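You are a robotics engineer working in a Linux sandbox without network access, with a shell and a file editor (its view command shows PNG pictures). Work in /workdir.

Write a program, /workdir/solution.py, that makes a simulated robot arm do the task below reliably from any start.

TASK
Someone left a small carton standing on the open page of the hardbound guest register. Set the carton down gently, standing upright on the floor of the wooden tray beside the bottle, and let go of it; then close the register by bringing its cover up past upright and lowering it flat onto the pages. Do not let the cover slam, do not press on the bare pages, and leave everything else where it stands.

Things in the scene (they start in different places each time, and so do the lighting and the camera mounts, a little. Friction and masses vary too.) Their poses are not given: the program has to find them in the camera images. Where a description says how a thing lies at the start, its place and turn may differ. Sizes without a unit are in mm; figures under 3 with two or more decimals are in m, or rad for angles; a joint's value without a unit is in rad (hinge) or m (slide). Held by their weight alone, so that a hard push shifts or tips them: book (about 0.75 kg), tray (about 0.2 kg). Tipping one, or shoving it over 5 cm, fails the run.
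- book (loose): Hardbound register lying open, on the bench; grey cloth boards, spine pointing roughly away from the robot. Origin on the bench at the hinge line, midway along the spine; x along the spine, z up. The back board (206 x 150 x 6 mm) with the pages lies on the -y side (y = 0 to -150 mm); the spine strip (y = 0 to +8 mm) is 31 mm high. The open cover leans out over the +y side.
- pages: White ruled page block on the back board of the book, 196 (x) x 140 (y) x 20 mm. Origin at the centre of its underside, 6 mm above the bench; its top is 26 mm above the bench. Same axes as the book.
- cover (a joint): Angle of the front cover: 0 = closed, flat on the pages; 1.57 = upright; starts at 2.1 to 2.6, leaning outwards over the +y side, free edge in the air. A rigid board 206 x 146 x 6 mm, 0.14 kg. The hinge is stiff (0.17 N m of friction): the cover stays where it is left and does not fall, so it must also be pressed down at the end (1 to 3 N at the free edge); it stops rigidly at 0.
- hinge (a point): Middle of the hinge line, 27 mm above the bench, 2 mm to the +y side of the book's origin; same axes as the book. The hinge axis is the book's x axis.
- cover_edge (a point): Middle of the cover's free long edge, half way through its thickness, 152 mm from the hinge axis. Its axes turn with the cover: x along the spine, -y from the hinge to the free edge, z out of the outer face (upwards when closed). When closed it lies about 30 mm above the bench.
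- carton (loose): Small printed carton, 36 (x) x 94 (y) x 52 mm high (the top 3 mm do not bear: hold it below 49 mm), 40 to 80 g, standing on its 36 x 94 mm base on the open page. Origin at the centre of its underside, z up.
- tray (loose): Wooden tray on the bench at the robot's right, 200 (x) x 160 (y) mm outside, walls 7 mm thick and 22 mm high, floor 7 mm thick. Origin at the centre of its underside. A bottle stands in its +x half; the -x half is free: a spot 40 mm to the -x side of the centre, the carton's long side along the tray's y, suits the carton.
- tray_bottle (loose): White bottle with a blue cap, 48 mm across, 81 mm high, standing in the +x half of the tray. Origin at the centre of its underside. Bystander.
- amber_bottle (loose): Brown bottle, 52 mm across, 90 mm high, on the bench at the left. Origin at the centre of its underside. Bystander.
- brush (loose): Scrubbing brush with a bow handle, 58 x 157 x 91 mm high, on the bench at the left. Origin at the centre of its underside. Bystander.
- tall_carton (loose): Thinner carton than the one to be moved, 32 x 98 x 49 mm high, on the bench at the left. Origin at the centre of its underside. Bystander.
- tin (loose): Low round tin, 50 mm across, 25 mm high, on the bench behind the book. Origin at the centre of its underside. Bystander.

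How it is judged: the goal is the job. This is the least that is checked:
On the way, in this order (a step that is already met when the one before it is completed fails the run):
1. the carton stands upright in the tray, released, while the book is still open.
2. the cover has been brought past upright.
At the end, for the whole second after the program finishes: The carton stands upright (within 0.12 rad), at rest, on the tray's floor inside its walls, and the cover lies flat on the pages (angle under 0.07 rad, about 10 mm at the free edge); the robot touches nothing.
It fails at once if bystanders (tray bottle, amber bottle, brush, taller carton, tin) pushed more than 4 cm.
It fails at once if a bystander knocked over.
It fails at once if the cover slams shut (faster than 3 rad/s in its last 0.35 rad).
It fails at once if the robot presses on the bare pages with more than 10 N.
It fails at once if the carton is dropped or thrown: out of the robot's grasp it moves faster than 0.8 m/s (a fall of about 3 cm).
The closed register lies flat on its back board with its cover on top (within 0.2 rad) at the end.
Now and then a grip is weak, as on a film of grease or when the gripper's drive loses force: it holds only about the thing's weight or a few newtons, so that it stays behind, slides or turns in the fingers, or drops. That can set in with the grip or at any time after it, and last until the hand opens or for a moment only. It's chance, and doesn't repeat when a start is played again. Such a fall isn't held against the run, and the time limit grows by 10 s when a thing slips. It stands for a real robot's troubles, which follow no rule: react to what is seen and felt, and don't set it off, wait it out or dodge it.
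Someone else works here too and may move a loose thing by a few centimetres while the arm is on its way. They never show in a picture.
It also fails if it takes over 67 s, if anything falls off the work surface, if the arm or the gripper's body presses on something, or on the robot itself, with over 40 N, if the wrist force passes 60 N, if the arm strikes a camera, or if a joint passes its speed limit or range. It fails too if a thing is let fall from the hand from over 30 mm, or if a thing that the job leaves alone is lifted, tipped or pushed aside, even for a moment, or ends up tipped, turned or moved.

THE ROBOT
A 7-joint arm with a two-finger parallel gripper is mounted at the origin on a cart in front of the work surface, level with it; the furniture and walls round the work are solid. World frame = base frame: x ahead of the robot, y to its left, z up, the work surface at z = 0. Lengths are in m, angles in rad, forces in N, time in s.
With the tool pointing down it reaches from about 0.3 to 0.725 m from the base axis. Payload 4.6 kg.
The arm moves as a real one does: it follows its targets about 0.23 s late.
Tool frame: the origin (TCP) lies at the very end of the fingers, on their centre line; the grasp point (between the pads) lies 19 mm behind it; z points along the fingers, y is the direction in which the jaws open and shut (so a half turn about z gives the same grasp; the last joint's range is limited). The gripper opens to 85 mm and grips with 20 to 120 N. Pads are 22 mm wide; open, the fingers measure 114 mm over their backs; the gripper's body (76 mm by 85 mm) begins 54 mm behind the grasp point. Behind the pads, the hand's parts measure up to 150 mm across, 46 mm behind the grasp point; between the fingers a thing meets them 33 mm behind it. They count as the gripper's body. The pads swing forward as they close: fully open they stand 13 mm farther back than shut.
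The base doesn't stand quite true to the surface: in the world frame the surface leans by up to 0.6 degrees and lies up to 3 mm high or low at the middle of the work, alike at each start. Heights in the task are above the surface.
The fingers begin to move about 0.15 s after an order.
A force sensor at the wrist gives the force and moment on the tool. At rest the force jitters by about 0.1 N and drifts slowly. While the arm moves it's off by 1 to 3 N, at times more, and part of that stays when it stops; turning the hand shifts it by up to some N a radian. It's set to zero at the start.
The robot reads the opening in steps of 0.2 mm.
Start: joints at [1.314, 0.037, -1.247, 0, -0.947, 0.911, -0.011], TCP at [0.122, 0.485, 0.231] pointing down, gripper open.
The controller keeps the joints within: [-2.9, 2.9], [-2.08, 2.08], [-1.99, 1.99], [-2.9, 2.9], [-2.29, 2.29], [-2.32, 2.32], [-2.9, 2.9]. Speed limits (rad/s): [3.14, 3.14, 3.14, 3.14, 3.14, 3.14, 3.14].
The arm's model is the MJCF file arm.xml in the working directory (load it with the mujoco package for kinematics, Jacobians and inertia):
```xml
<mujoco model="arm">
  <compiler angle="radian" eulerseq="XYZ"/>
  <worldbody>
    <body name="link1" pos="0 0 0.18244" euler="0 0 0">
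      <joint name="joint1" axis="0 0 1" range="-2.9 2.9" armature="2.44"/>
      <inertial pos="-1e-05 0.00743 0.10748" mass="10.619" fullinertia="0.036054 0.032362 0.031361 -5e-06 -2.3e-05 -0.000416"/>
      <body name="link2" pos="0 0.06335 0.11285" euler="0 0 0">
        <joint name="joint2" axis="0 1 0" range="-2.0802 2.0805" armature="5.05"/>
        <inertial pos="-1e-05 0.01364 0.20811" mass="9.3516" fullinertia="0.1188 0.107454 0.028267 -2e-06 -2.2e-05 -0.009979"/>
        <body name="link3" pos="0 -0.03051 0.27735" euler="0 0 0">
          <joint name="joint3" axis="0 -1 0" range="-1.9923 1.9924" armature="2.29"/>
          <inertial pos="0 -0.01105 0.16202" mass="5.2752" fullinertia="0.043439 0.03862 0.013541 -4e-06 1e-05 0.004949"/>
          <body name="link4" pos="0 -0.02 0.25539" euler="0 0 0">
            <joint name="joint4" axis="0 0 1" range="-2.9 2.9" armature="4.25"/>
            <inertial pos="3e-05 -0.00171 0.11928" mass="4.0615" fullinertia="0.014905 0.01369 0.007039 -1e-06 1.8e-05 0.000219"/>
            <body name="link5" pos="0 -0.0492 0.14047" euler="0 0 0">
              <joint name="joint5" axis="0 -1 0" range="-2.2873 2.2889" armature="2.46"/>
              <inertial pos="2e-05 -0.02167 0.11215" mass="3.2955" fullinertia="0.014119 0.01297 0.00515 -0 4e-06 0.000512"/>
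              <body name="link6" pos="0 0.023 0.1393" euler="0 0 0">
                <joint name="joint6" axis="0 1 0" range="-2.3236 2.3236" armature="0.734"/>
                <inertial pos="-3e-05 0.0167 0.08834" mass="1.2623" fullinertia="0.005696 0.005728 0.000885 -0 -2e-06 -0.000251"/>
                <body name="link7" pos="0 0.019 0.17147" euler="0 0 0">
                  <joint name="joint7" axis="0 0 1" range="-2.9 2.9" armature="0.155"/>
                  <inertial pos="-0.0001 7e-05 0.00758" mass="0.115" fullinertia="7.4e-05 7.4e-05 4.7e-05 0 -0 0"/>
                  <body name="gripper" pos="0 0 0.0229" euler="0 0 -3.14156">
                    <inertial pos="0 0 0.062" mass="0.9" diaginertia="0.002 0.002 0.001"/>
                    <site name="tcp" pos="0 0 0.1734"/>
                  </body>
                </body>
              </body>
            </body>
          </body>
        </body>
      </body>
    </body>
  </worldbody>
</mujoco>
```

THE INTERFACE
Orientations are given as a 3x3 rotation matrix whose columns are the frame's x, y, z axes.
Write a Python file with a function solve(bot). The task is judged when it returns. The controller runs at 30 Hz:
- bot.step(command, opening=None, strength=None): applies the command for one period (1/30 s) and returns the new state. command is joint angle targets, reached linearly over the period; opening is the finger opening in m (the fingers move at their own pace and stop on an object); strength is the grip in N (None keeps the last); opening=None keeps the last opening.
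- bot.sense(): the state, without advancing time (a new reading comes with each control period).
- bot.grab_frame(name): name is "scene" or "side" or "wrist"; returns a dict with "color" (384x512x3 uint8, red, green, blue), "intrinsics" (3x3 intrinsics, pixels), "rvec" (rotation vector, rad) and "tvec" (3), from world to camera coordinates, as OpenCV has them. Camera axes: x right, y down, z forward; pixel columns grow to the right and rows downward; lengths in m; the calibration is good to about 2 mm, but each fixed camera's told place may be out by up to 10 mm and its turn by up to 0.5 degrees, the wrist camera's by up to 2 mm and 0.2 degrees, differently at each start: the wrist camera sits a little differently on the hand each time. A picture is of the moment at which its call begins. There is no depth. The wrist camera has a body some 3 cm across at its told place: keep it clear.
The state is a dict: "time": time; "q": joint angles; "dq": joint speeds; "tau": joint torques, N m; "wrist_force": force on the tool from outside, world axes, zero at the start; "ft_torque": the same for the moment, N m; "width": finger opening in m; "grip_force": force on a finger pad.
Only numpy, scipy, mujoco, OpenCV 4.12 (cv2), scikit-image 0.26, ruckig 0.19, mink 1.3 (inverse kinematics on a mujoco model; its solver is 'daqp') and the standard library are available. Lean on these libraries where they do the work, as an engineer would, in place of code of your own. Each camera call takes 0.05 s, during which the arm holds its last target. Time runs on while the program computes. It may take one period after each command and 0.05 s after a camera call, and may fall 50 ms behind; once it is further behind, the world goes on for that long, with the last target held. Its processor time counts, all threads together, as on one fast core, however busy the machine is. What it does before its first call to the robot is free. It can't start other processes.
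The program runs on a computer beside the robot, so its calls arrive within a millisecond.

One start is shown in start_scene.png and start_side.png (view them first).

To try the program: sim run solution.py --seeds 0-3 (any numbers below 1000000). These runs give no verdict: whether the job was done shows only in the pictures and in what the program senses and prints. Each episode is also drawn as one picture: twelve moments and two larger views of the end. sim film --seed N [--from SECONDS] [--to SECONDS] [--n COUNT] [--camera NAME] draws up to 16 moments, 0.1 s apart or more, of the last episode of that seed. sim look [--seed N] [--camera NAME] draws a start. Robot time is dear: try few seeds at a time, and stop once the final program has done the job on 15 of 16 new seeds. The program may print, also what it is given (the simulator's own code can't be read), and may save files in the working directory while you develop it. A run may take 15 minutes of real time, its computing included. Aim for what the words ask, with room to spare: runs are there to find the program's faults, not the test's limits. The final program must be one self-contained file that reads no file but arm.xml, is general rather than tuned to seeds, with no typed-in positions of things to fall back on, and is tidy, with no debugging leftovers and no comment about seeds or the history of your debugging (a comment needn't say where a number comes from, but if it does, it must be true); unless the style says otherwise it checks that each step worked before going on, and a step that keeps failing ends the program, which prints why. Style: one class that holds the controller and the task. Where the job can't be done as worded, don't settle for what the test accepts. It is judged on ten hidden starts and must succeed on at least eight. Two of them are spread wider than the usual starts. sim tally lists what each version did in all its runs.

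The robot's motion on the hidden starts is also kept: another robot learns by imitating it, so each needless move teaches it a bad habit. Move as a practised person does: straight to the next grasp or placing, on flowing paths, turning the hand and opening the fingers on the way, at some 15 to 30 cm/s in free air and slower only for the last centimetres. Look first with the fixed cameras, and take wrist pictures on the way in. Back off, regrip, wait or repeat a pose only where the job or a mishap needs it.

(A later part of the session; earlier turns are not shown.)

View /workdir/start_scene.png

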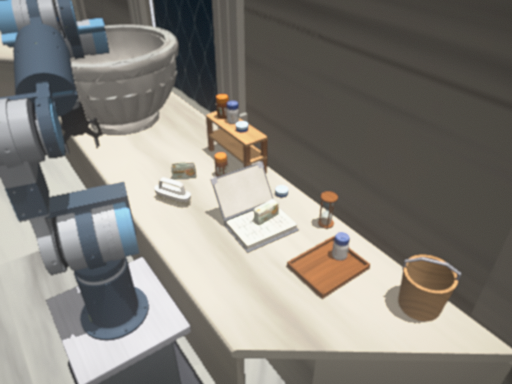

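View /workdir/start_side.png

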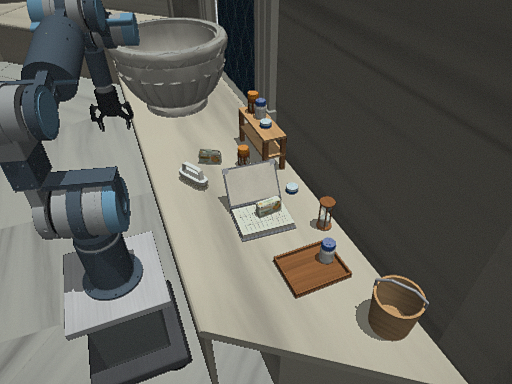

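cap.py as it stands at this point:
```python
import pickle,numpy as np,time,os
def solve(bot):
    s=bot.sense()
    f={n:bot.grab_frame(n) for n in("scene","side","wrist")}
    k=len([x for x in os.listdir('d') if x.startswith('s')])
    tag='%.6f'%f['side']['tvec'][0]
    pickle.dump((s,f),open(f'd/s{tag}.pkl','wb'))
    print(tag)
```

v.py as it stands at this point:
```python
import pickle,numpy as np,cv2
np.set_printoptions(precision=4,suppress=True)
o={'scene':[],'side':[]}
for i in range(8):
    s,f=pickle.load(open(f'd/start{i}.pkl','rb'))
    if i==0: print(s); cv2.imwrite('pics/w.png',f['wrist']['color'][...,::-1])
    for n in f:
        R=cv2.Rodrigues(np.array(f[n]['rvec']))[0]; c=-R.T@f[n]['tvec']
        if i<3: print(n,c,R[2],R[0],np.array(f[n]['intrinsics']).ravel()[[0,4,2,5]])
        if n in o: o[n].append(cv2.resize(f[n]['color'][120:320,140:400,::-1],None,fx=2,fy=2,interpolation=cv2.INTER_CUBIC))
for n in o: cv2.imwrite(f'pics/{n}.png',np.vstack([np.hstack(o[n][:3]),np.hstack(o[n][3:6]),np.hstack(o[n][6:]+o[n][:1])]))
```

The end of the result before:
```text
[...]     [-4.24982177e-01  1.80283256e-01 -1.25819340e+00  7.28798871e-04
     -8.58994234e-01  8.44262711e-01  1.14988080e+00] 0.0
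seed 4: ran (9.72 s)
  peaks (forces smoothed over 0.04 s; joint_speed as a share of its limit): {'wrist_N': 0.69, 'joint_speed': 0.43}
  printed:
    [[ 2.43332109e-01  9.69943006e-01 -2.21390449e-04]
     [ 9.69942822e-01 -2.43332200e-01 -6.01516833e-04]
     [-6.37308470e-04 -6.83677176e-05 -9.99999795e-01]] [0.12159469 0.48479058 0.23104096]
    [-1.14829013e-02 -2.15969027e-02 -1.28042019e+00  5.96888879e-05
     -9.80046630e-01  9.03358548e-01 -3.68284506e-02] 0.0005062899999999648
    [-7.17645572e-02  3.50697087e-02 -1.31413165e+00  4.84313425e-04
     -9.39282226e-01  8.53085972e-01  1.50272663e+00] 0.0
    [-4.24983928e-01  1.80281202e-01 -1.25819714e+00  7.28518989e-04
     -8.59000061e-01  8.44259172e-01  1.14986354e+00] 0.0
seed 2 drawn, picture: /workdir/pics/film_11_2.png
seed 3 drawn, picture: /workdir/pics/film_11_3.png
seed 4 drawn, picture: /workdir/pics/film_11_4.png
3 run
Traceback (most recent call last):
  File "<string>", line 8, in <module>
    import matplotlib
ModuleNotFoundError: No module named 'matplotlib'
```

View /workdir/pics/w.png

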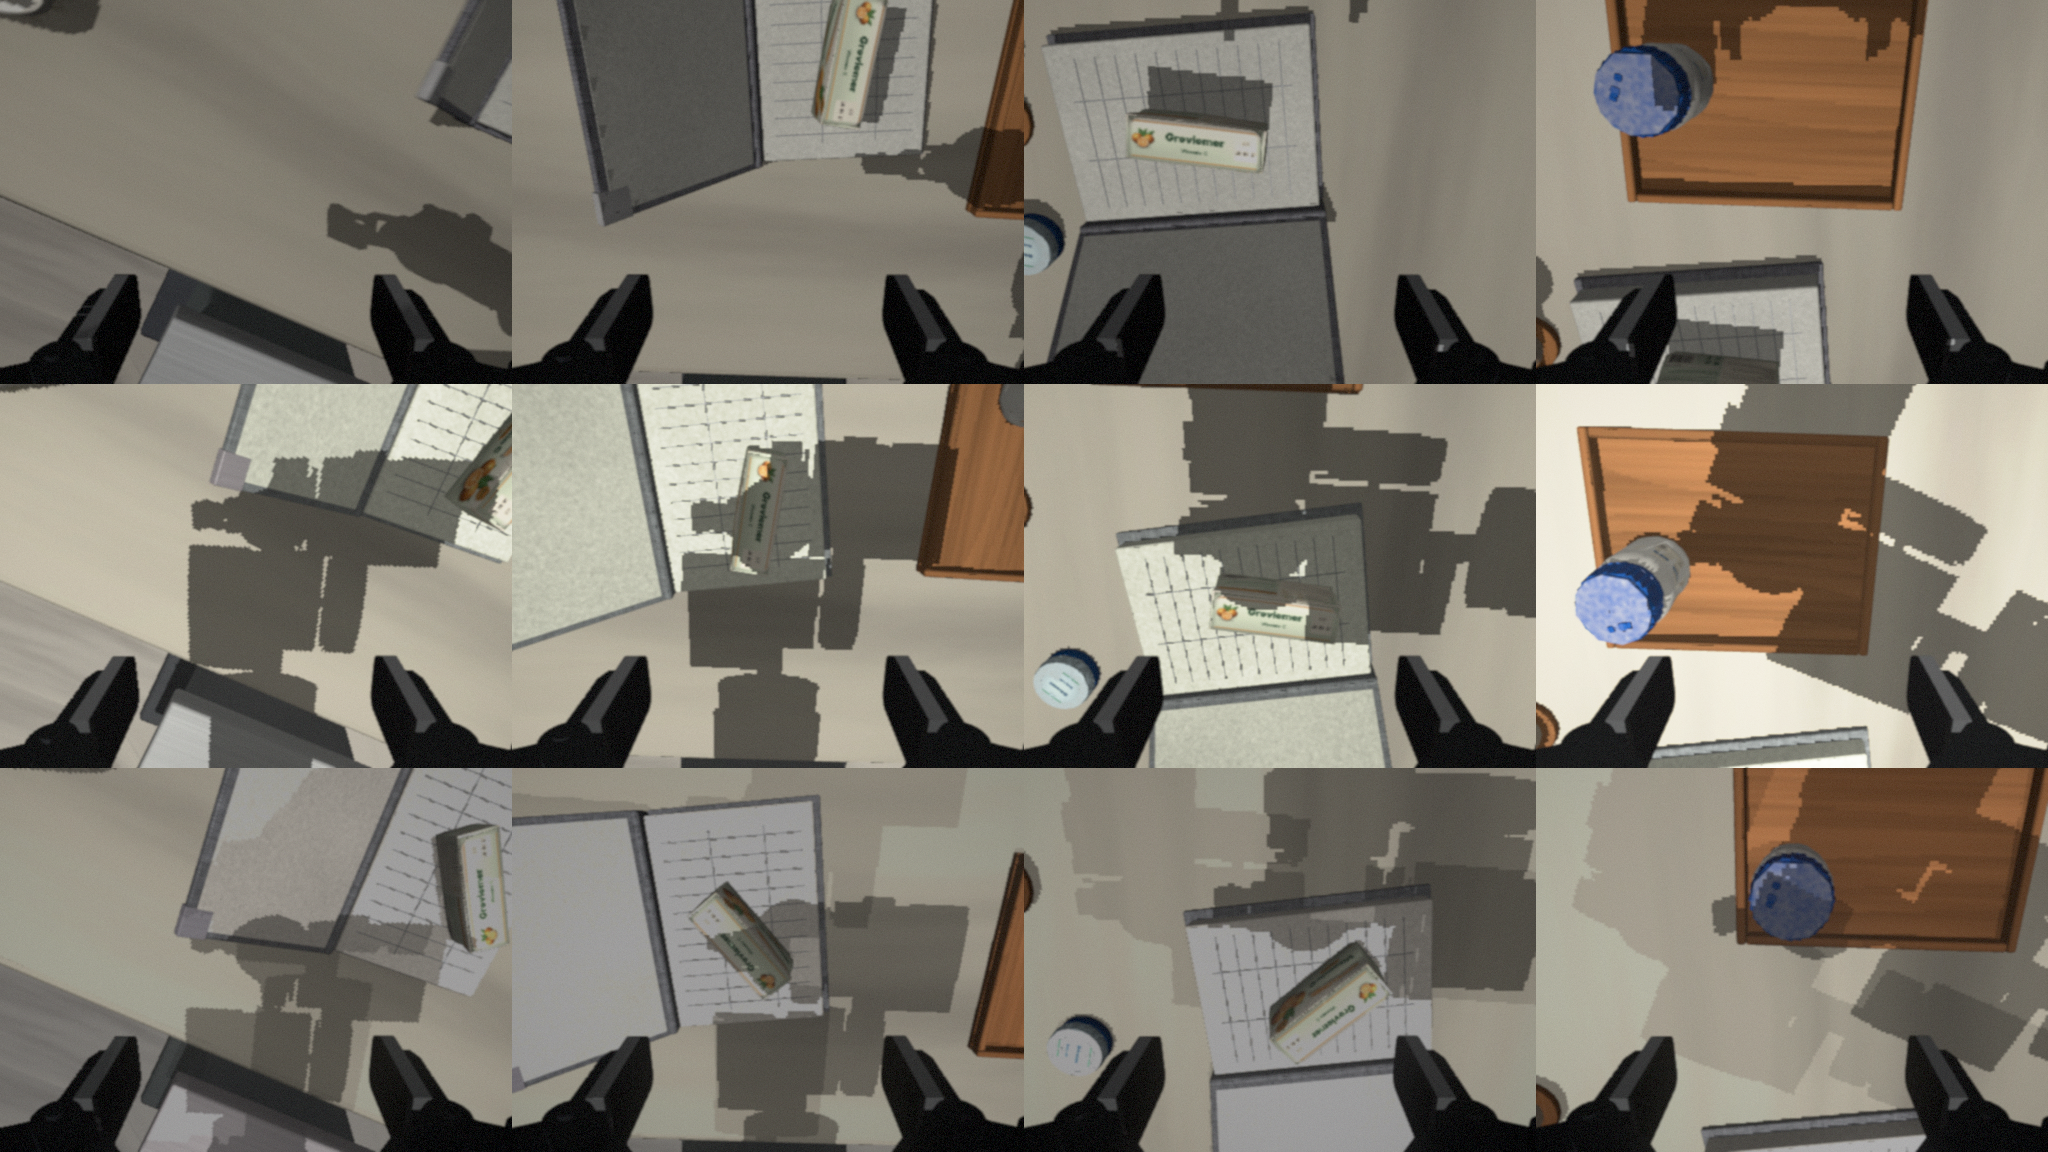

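```bash
cd /workdir; cat > v2.py <<'E'
import pickle,numpy as np,cv2
np.set_printoptions(precision=4,suppress=True,linewidth=200)
def chroma(c,s=1):
    l=np.log(cv2.GaussianBlur(c.astype(np.float32),(0,0),s)+4); l-=l.mean(2,keepdims=True); return np.clip(128+l*900,0,255).astype(np.uint8)
rows=[];z=[]
for i in (2,3,4):
    log,fr=pickle.load(open(f'd/fly{i}.pkl','rb'))
    up=lambda a:cv2.resize(a[150:270,190:350],(512,384),interpolation=cv2.INTER_CUBIC)
    rows.append(np.hstack([chroma(fr[k]['wrist']['color']) for k in (4,5)]+[up(chroma(fr[0][n]['color'],.7)) for n in('side','scene')])[...,::-1])
    y,x={2:(80,90),3:(160,170),4:(160,230)}[i]
    z.append(np.vstack([cv2.resize(fr[5]['wrist']['color'][y:y+140,x:x+170,::-1],None,fx=4,fy=4,interpolation=cv2.INTER_CUBIC),cv2.resize(fr[0]['side']['color'][160:275,190:326,::-1],None,fx=5,fy=5,interpolation=cv2.INTER_CUBIC)]))
cv2.imwrite('pics/w.png',np.vstack(rows));cv2.imwrite('pics/z.png',np.hstack(z))
for c,s,p in log[:100]: print('%.3f %.4f %.4f %.3f'%(s['time'],c[0],s['q'][0],s['dq'][0]),s['wrist_force'])
E
python v2.py
```

View /workdir/pics/w.png

View /workdir/pics/z.png

View /workdir/pics/film_11_3.png

```text
0.183 1.3133 1.3137 -0.000 [0.2139 0.0255 0.0932]
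0.217 1.3120 1.3137 0.000 [0.0257 0.0449 0.2818]
0.250 1.3098 1.3137 0.000 [ 0.1018 -0.024   0.0398]
0.283 1.3068 1.3137 -0.005 [-0.1883 -0.1502  0.3894]
0.317 1.3031 1.3133 -0.016 [0.0092 0.2576 0.3894]
0.350 1.2984 1.3125 -0.031 [-0.3261  0.2613  0.0645]
0.383 1.2930 1.3112 -0.047 [-0.8739  0.5209 -0.4294]
0.417 1.2868 1.3093 -0.066 [-0.1859  0.7002  0.1799]
0.450 1.2798 1.3068 -0.084 [-0.0614  1.0924  0.3169]
0.483 1.2720 1.3037 -0.104 [-0.0369  1.0269 -0.1408]
0.517 1.2633 1.2998 -0.126 [-0.0576  0.9915 -0.0406]
0.550 1.2539 1.2953 -0.147 [-0.7188  0.63   -0.6626]
0.583 1.2436 1.2900 -0.170 [-0.2685  0.6461 -0.1678]
0.617 1.2325 1.2839 -0.193 [-0.0723  0.3262  0.5446]
0.650 1.2206 1.2771 -0.216 [-0.0643  0.6325  0.191 ]
0.683 1.2079 1.2696 -0.239 [-0.254   0.9865  0.6298]
0.717 1.1943 1.2612 -0.262 [-0.7876  0.921  -0.1409]
0.750 1.1799 1.2521 -0.286 [-0.6447  1.2223 -0.0937]
0.783 1.1646 1.2421 -0.311 [0.3763 0.6681 0.0386]
0.817 1.1484 1.2314 -0.334 [0.4401 0.7407 0.8902]
0.850 1.1314 1.2199 -0.357 [-0.1889  1.7423 -0.084 ]
0.883 1.1136 1.2075 -0.382 [ 0.1415  1.5175 -0.3371]
0.917 1.0948 1.1944 -0.407 [ 0.6513  1.4003 -0.5188]
0.950 1.0752 1.1804 -0.432 [ 0.2966  0.6432 -1.1461]
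0.983 1.0547 1.1656 -0.458 [-0.047   0.3786 -0.0514]
1.017 1.0334 1.1499 -0.482 [-0.2912  1.5254 -0.5451]
1.050 1.0113 1.1333 -0.509 [0.2789 2.0424 0.6267]
1.083 0.9883 1.1160 -0.534 [0.1906 1.7988 1.4392]
1.117 0.9645 1.0977 -0.560 [0.2575 1.1857 0.0465]
1.150 0.9400 1.0787 -0.585 [-0.1745  1.3836  0.972 ]
1.183 0.9148 1.0587 -0.611 [-0.3961  1.6695  0.325 ]
1.217 0.8888 1.0380 -0.634 [ 0.1561  0.3521 -0.0745]
1.250 0.8622 1.0164 -0.659 [ 0.1168  1.2053 -0.0399]
1.283 0.8351 0.9941 -0.682 [-0.4288  1.5184  0.1365]
1.317 0.8074 0.9710 -0.704 [ 0.2981  1.4437 -0.9092]
1.350 0.7793 0.9471 -0.726 [ 0.4001  1.1257 -0.3967]
1.383 0.7507 0.9226 -0.747 [ 0.651   1.9203 -1.4491]
1.417 0.7219 0.8974 -0.766 [ 1.291   0.6135 -0.2283]
1.450 0.6928 0.8716 -0.784 [ 1.3152  1.3735 -0.7725]
1.483 0.6636 0.8452 -0.800 [ 0.4158  1.0208 -2.5838]
1.517 0.6344 0.8182 -0.814 [-0.2844  0.7735 -1.2878]
1.600 0.6051 0.7514 -0.738 [0.1438 0.3232 0.2181]
1.633 0.5760 0.7277 -0.694 [-0.5873  0.8944  0.2735]
1.667 0.5471 0.7047 -0.689 [-0.9799  1.9626  0.7034]
1.700 0.5184 0.6816 -0.702 [-0.5793  1.3393 -0.49  ]
1.733 0.4902 0.6578 -0.723 [-0.0308  1.1805 -0.857 ]
1.767 0.4623 0.6334 -0.744 [0.3402 0.8332 0.185 ]
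1.800 0.4350 0.6082 -0.763 [ 0.0894  1.2483 -0.1036]
1.833 0.4082 0.5826 -0.777 [0.9528 2.4296 0.1033]
1.867 0.3821 0.5565 -0.787 [ 0.7788  2.3277 -0.5343]
1.900 0.3566 0.5302 -0.791 [0.2573 2.3363 0.4637]
1.933 0.3319 0.5038 -0.792 [0.6926 0.561  0.0734]
1.967 0.3079 0.4775 -0.787 [0.3351 2.1284 0.2365]
2.000 0.2847 0.4513 -0.781 [-0.0058  1.5204  0.9933]
2.033 0.2624 0.4255 -0.769 [-0.0608  1.703   0.5689]
2.067 0.2409 0.4000 -0.756 [0.612  2.7629 1.1792]
2.150 0.2203 0.3403 -0.642 [-0.0847  2.8362  0.3083]
2.183 0.2005 0.3199 -0.587 [0.3598 1.8934 0.7276]
2.217 0.1817 0.3008 -0.562 [-0.2422  2.8365  0.3617]
2.250 0.1637 0.2822 -0.551 [-0.4914  1.7436 -0.0492]
2.283 0.1466 0.2640 -0.545 [-0.5737  2.2705  0.2983]
2.317 0.1304 0.2459 -0.541 [-1.0633  3.3957  0.3135]
2.350 0.1151 0.2280 -0.534 [ 1.036   2.2982 -0.4823]
2.383 0.1007 0.2103 -0.524 [ 0.5663  1.8451 -0.5739]
2.417 0.0872 0.1930 -0.512 [-0.1073  2.2327 -0.5966]
2.450 0.0746 0.1762 -0.498 [0.363  2.0024 0.7195]
2.533 0.0628 0.1373 -0.412 [-0.2643  2.0652  0.2368]
2.567 0.0519 0.1243 -0.372 [ 0.262   2.3961 -0.497 ]
2.600 0.0418 0.1123 -0.350 [-0.4314  2.2376 -0.0402]
2.633 0.0327 0.1009 -0.335 [-0.1008  2.3614  0.6289]
2.667 0.0243 0.0899 -0.324 [0.0491 2.1766 0.4408]
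2.700 0.0169 0.0793 -0.312 [ 0.4773  2.1717 -0.3918]
2.733 0.0102 0.0691 -0.300 [0.726  2.7793 0.3619]
2.767 0.0045 0.0594 -0.284 [-0.1201  2.2617  0.5214]
2.800 -0.0004 0.0502 -0.267 [-0.2065  2.1624  0.1408]
2.833 -0.0045 0.0415 -0.249 [1.2548 2.5762 0.0787]
2.867 -0.0076 0.0336 -0.229 [ 0.3975  2.3638 -0.4495]
2.900 -0.0099 0.0263 -0.208 [0.6244 2.856  0.7686]
2.933 -0.0113 0.0197 -0.186 [0.1189 3.2744 0.4479]
2.967 -0.0118 0.0139 -0.163 [0.3307 3.9101 0.1817]
3.000 -0.0118 0.0088 -0.139 [ 0.4331  2.8216 -0.3788]
3.033 -0.0118 0.0046 -0.116 [-0.0077  2.5444 -0.2629]
3.067 -0.0118 0.0011 -0.093 [ 0.6124  2.3523 -0.6538]
3.100 -0.0118 -0.0017 -0.074 [0.2071 2.5316 0.0266]
3.133 -0.0118 -0.0039 -0.058 [0.1707 3.3916 0.5481]
3.167 -0.0118 -0.0056 -0.046 [0.6447 2.6262 0.3908]
3.200 -0.0118 -0.0070 -0.036 [ 0.7801  2.6323 -0.0682]
3.233 -0.0118 -0.0080 -0.027 [ 0.666   2.7441 -0.1775]
3.267 -0.0118 -0.0088 -0.021 [ 0.7818  2.7449 -0.1377]
3.300 -0.0118 -0.0094 -0.017 [0.7229 2.8401 0.596 ]
3.333 -0.0118 -0.0099 -0.012 [0.8569 2.8423 0.4116]
3.367 -0.0118 -0.0103 -0.010 [0.9953 3.1058 0.3279]
3.400 -0.0118 -0.0106 -0.008 [0.9128 2.8395 0.1521]
3.433 -0.0118 -0.0108 -0.006 [ 0.9422  2.6079 -0.0501]
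3.467 -0.0118 -0.0110 -0.005 [0.9382 2.7623 0.0205]
3.500 -0.0118 -0.0111 -0.004 [0.9633 2.8326 0.1483]
3.533 -0.0118 -0.0112 -0.003 [0.6547 2.9796 0.2998]
3.567 -0.0118 -0.0113 -0.002 [1.0198 2.9969 0.4576]
3.600 -0.0118 -0.0114 -0.002 [1.1437 2.7915 0.1176]
3.633 -0.0118 -0.0115 -0.002 [0.9955 2.6033 0.1305]
```

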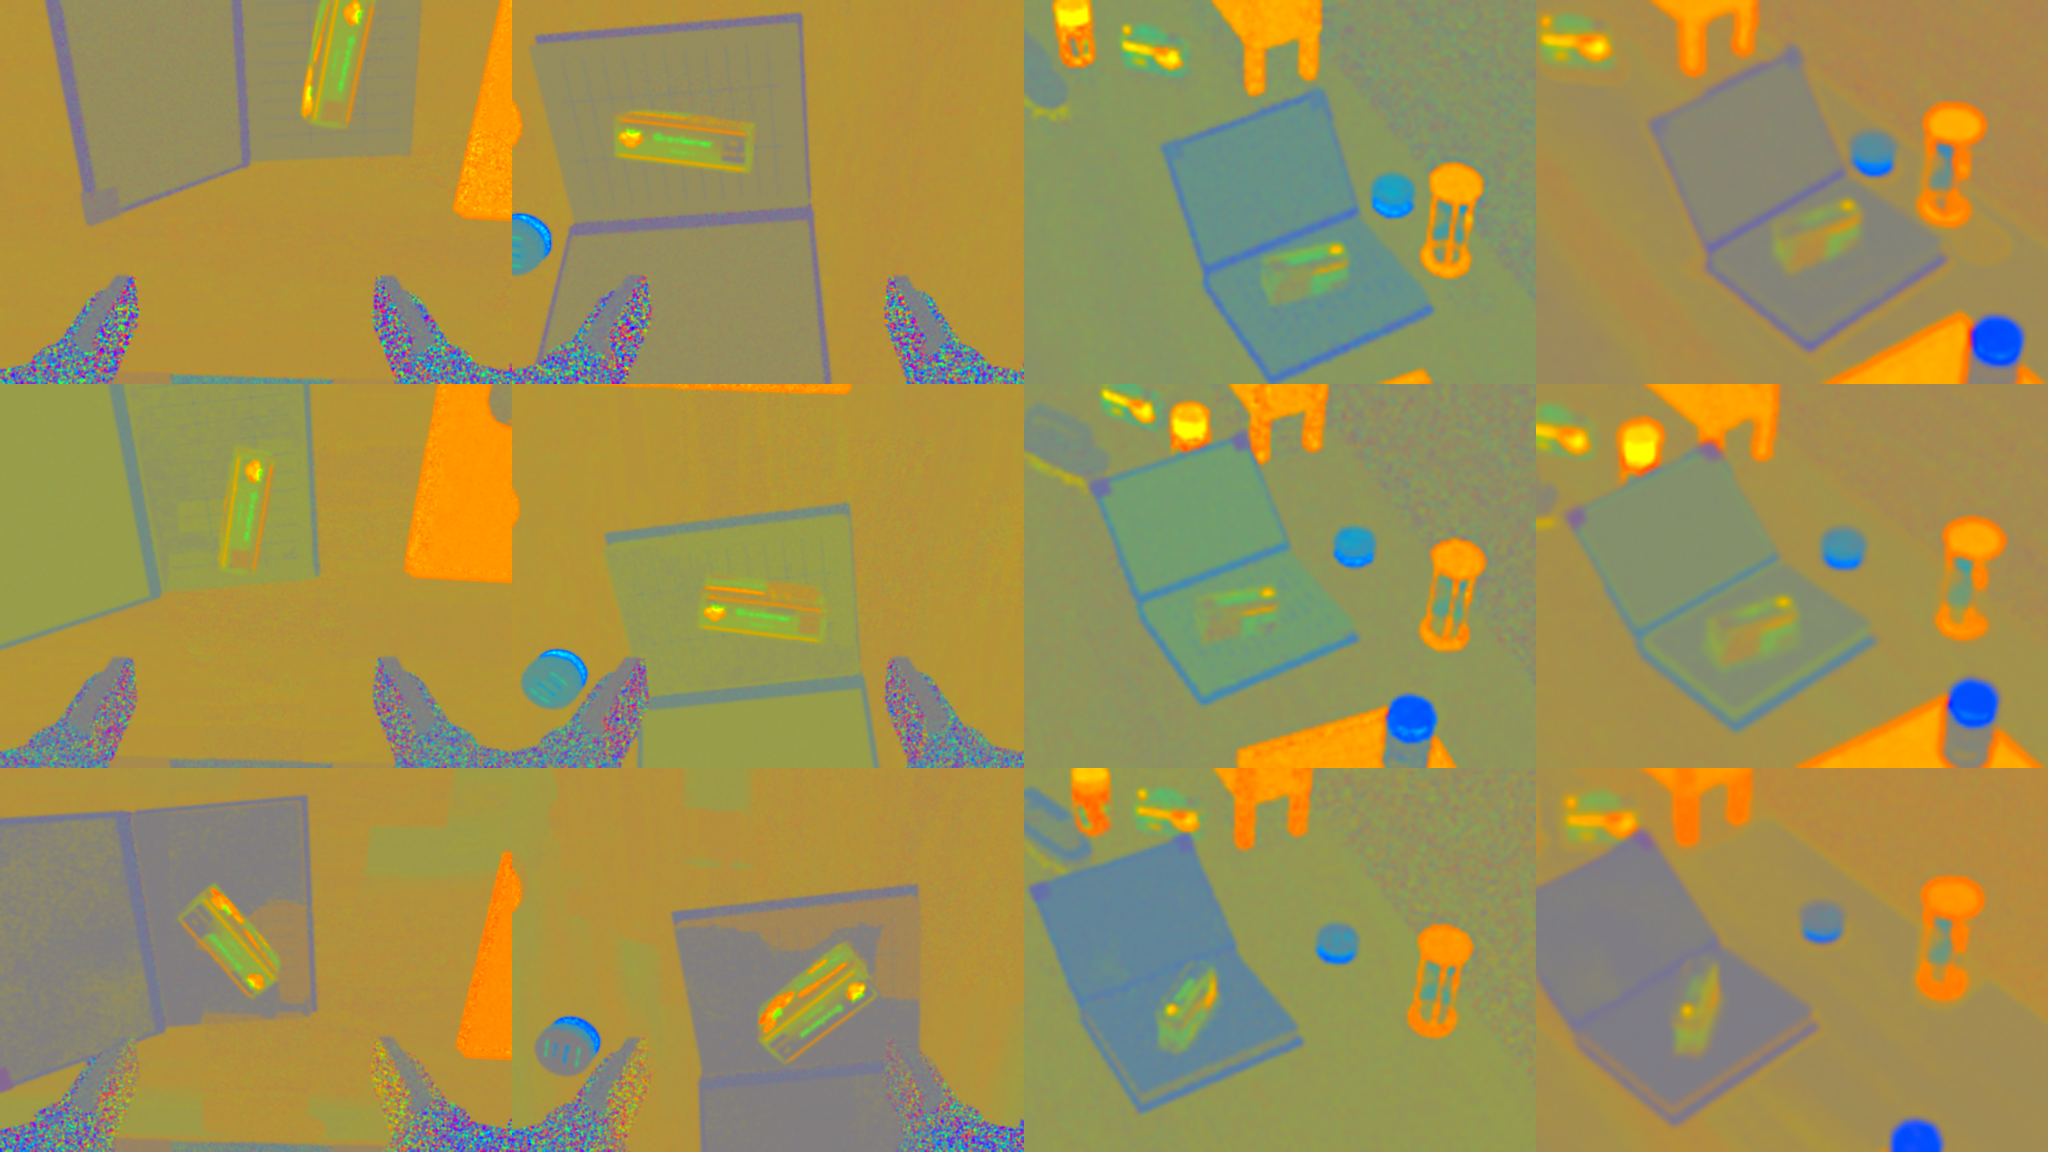

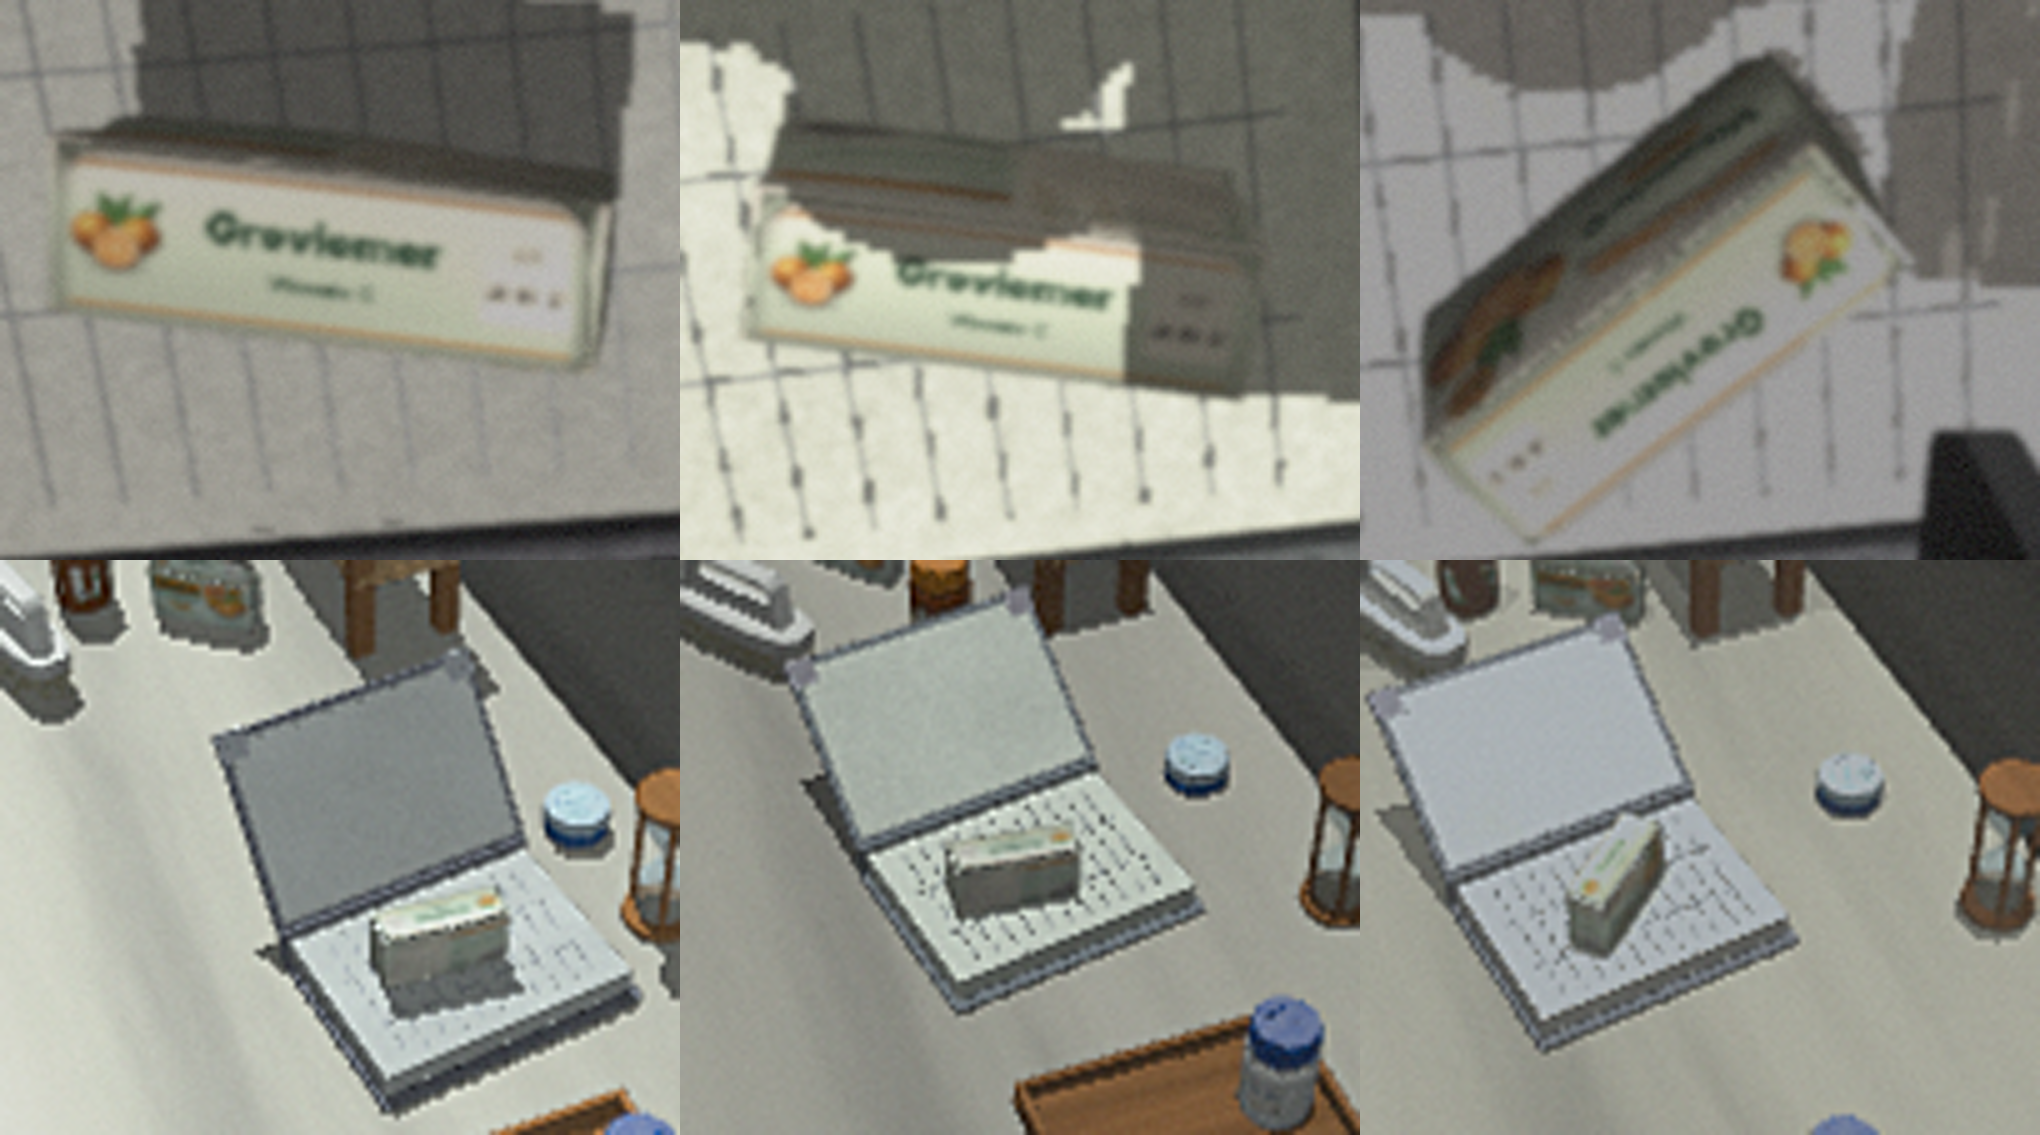

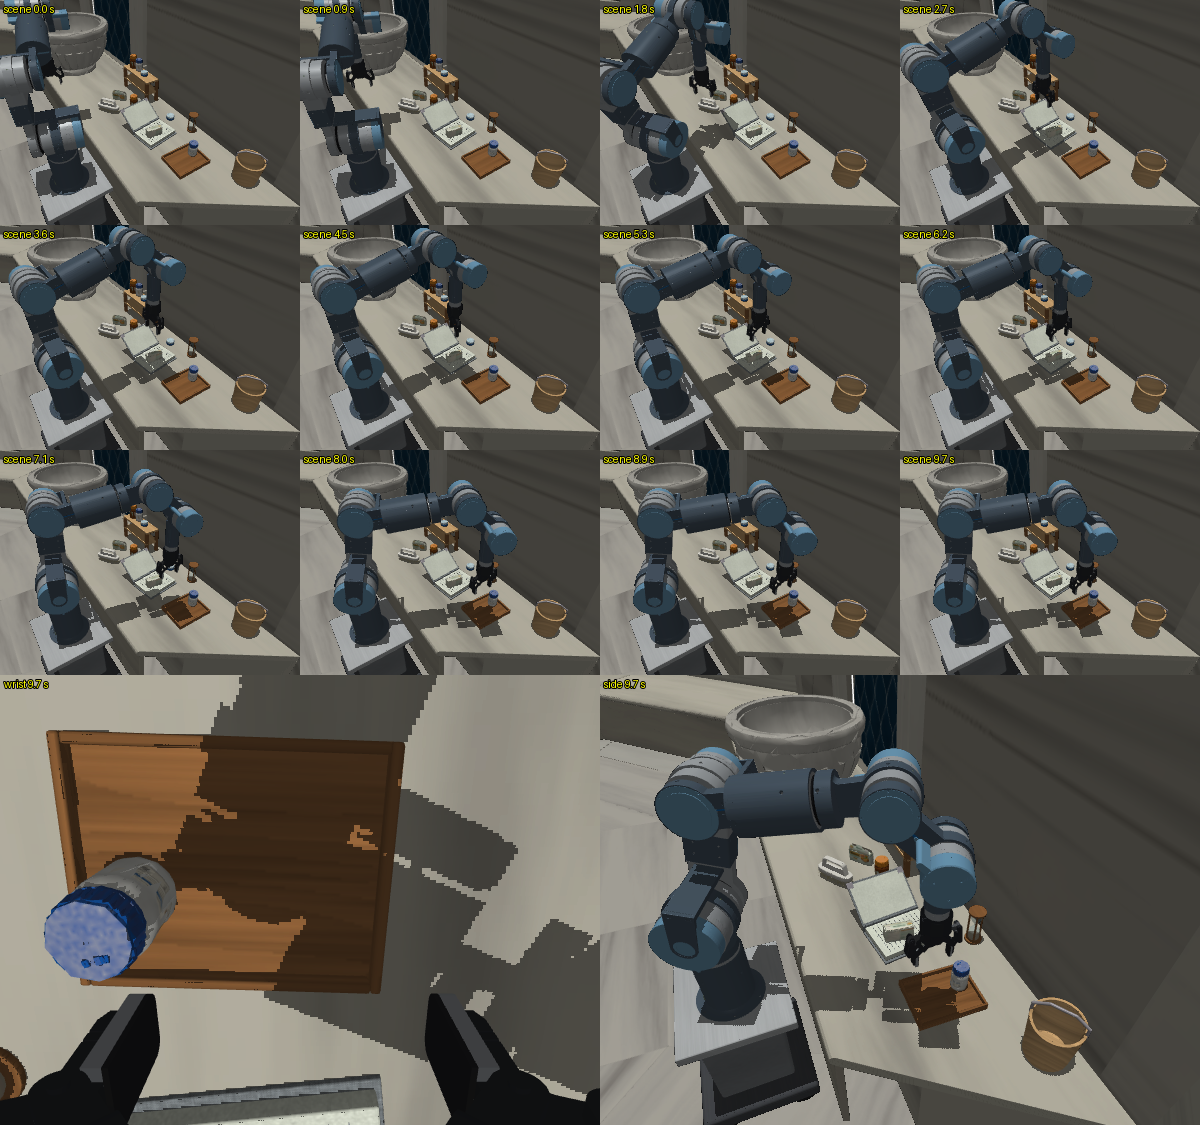

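```bash
cd /workdir; sim run cap.py --seeds 8-31 > o.txt; python - <<'E'
import re,os
for s,t in re.findall(r'seed (\d+): ran.*?printed:\s+(\S+)',open('o.txt').read(),re.S): os.rename(f'd/s{t}.pkl',f'd/start{s}.pkl')
import pickle,numpy as np,cv2
o=[];y=[]
for i in range(8,32):
    s,f=pickle.load(open(f'd/start{i}.pkl','rb')); c=f['side']['color'][120:320,150:380]
    o.append(cv2.resize(c[...,::-1],None,fx=1.45,fy=1.45,interpolation=cv2.INTER_CUBIC))
    c=f['scene']['color'][120:320,150:380]
    l=np.log(c.astype(np.float32)+4)@np.float32([.5,.5,-1]); y.append(cv2.resize(np.clip(100+l*900,0,255).astype(np.uint8),None,fx=1.45,fy=1.45))
cv2.imwrite('pics/side.png',np.vstack([np.hstack(o[k:k+6]) for k in range(0,24,6)]))
cv2.imwrite('pics/scene.png',np.vstack([np.hstack(y[k:k+6]) for k in range(0,24,6)]))
E
```

View /workdir/pics/side.png

View /workdir/pics/scene.png

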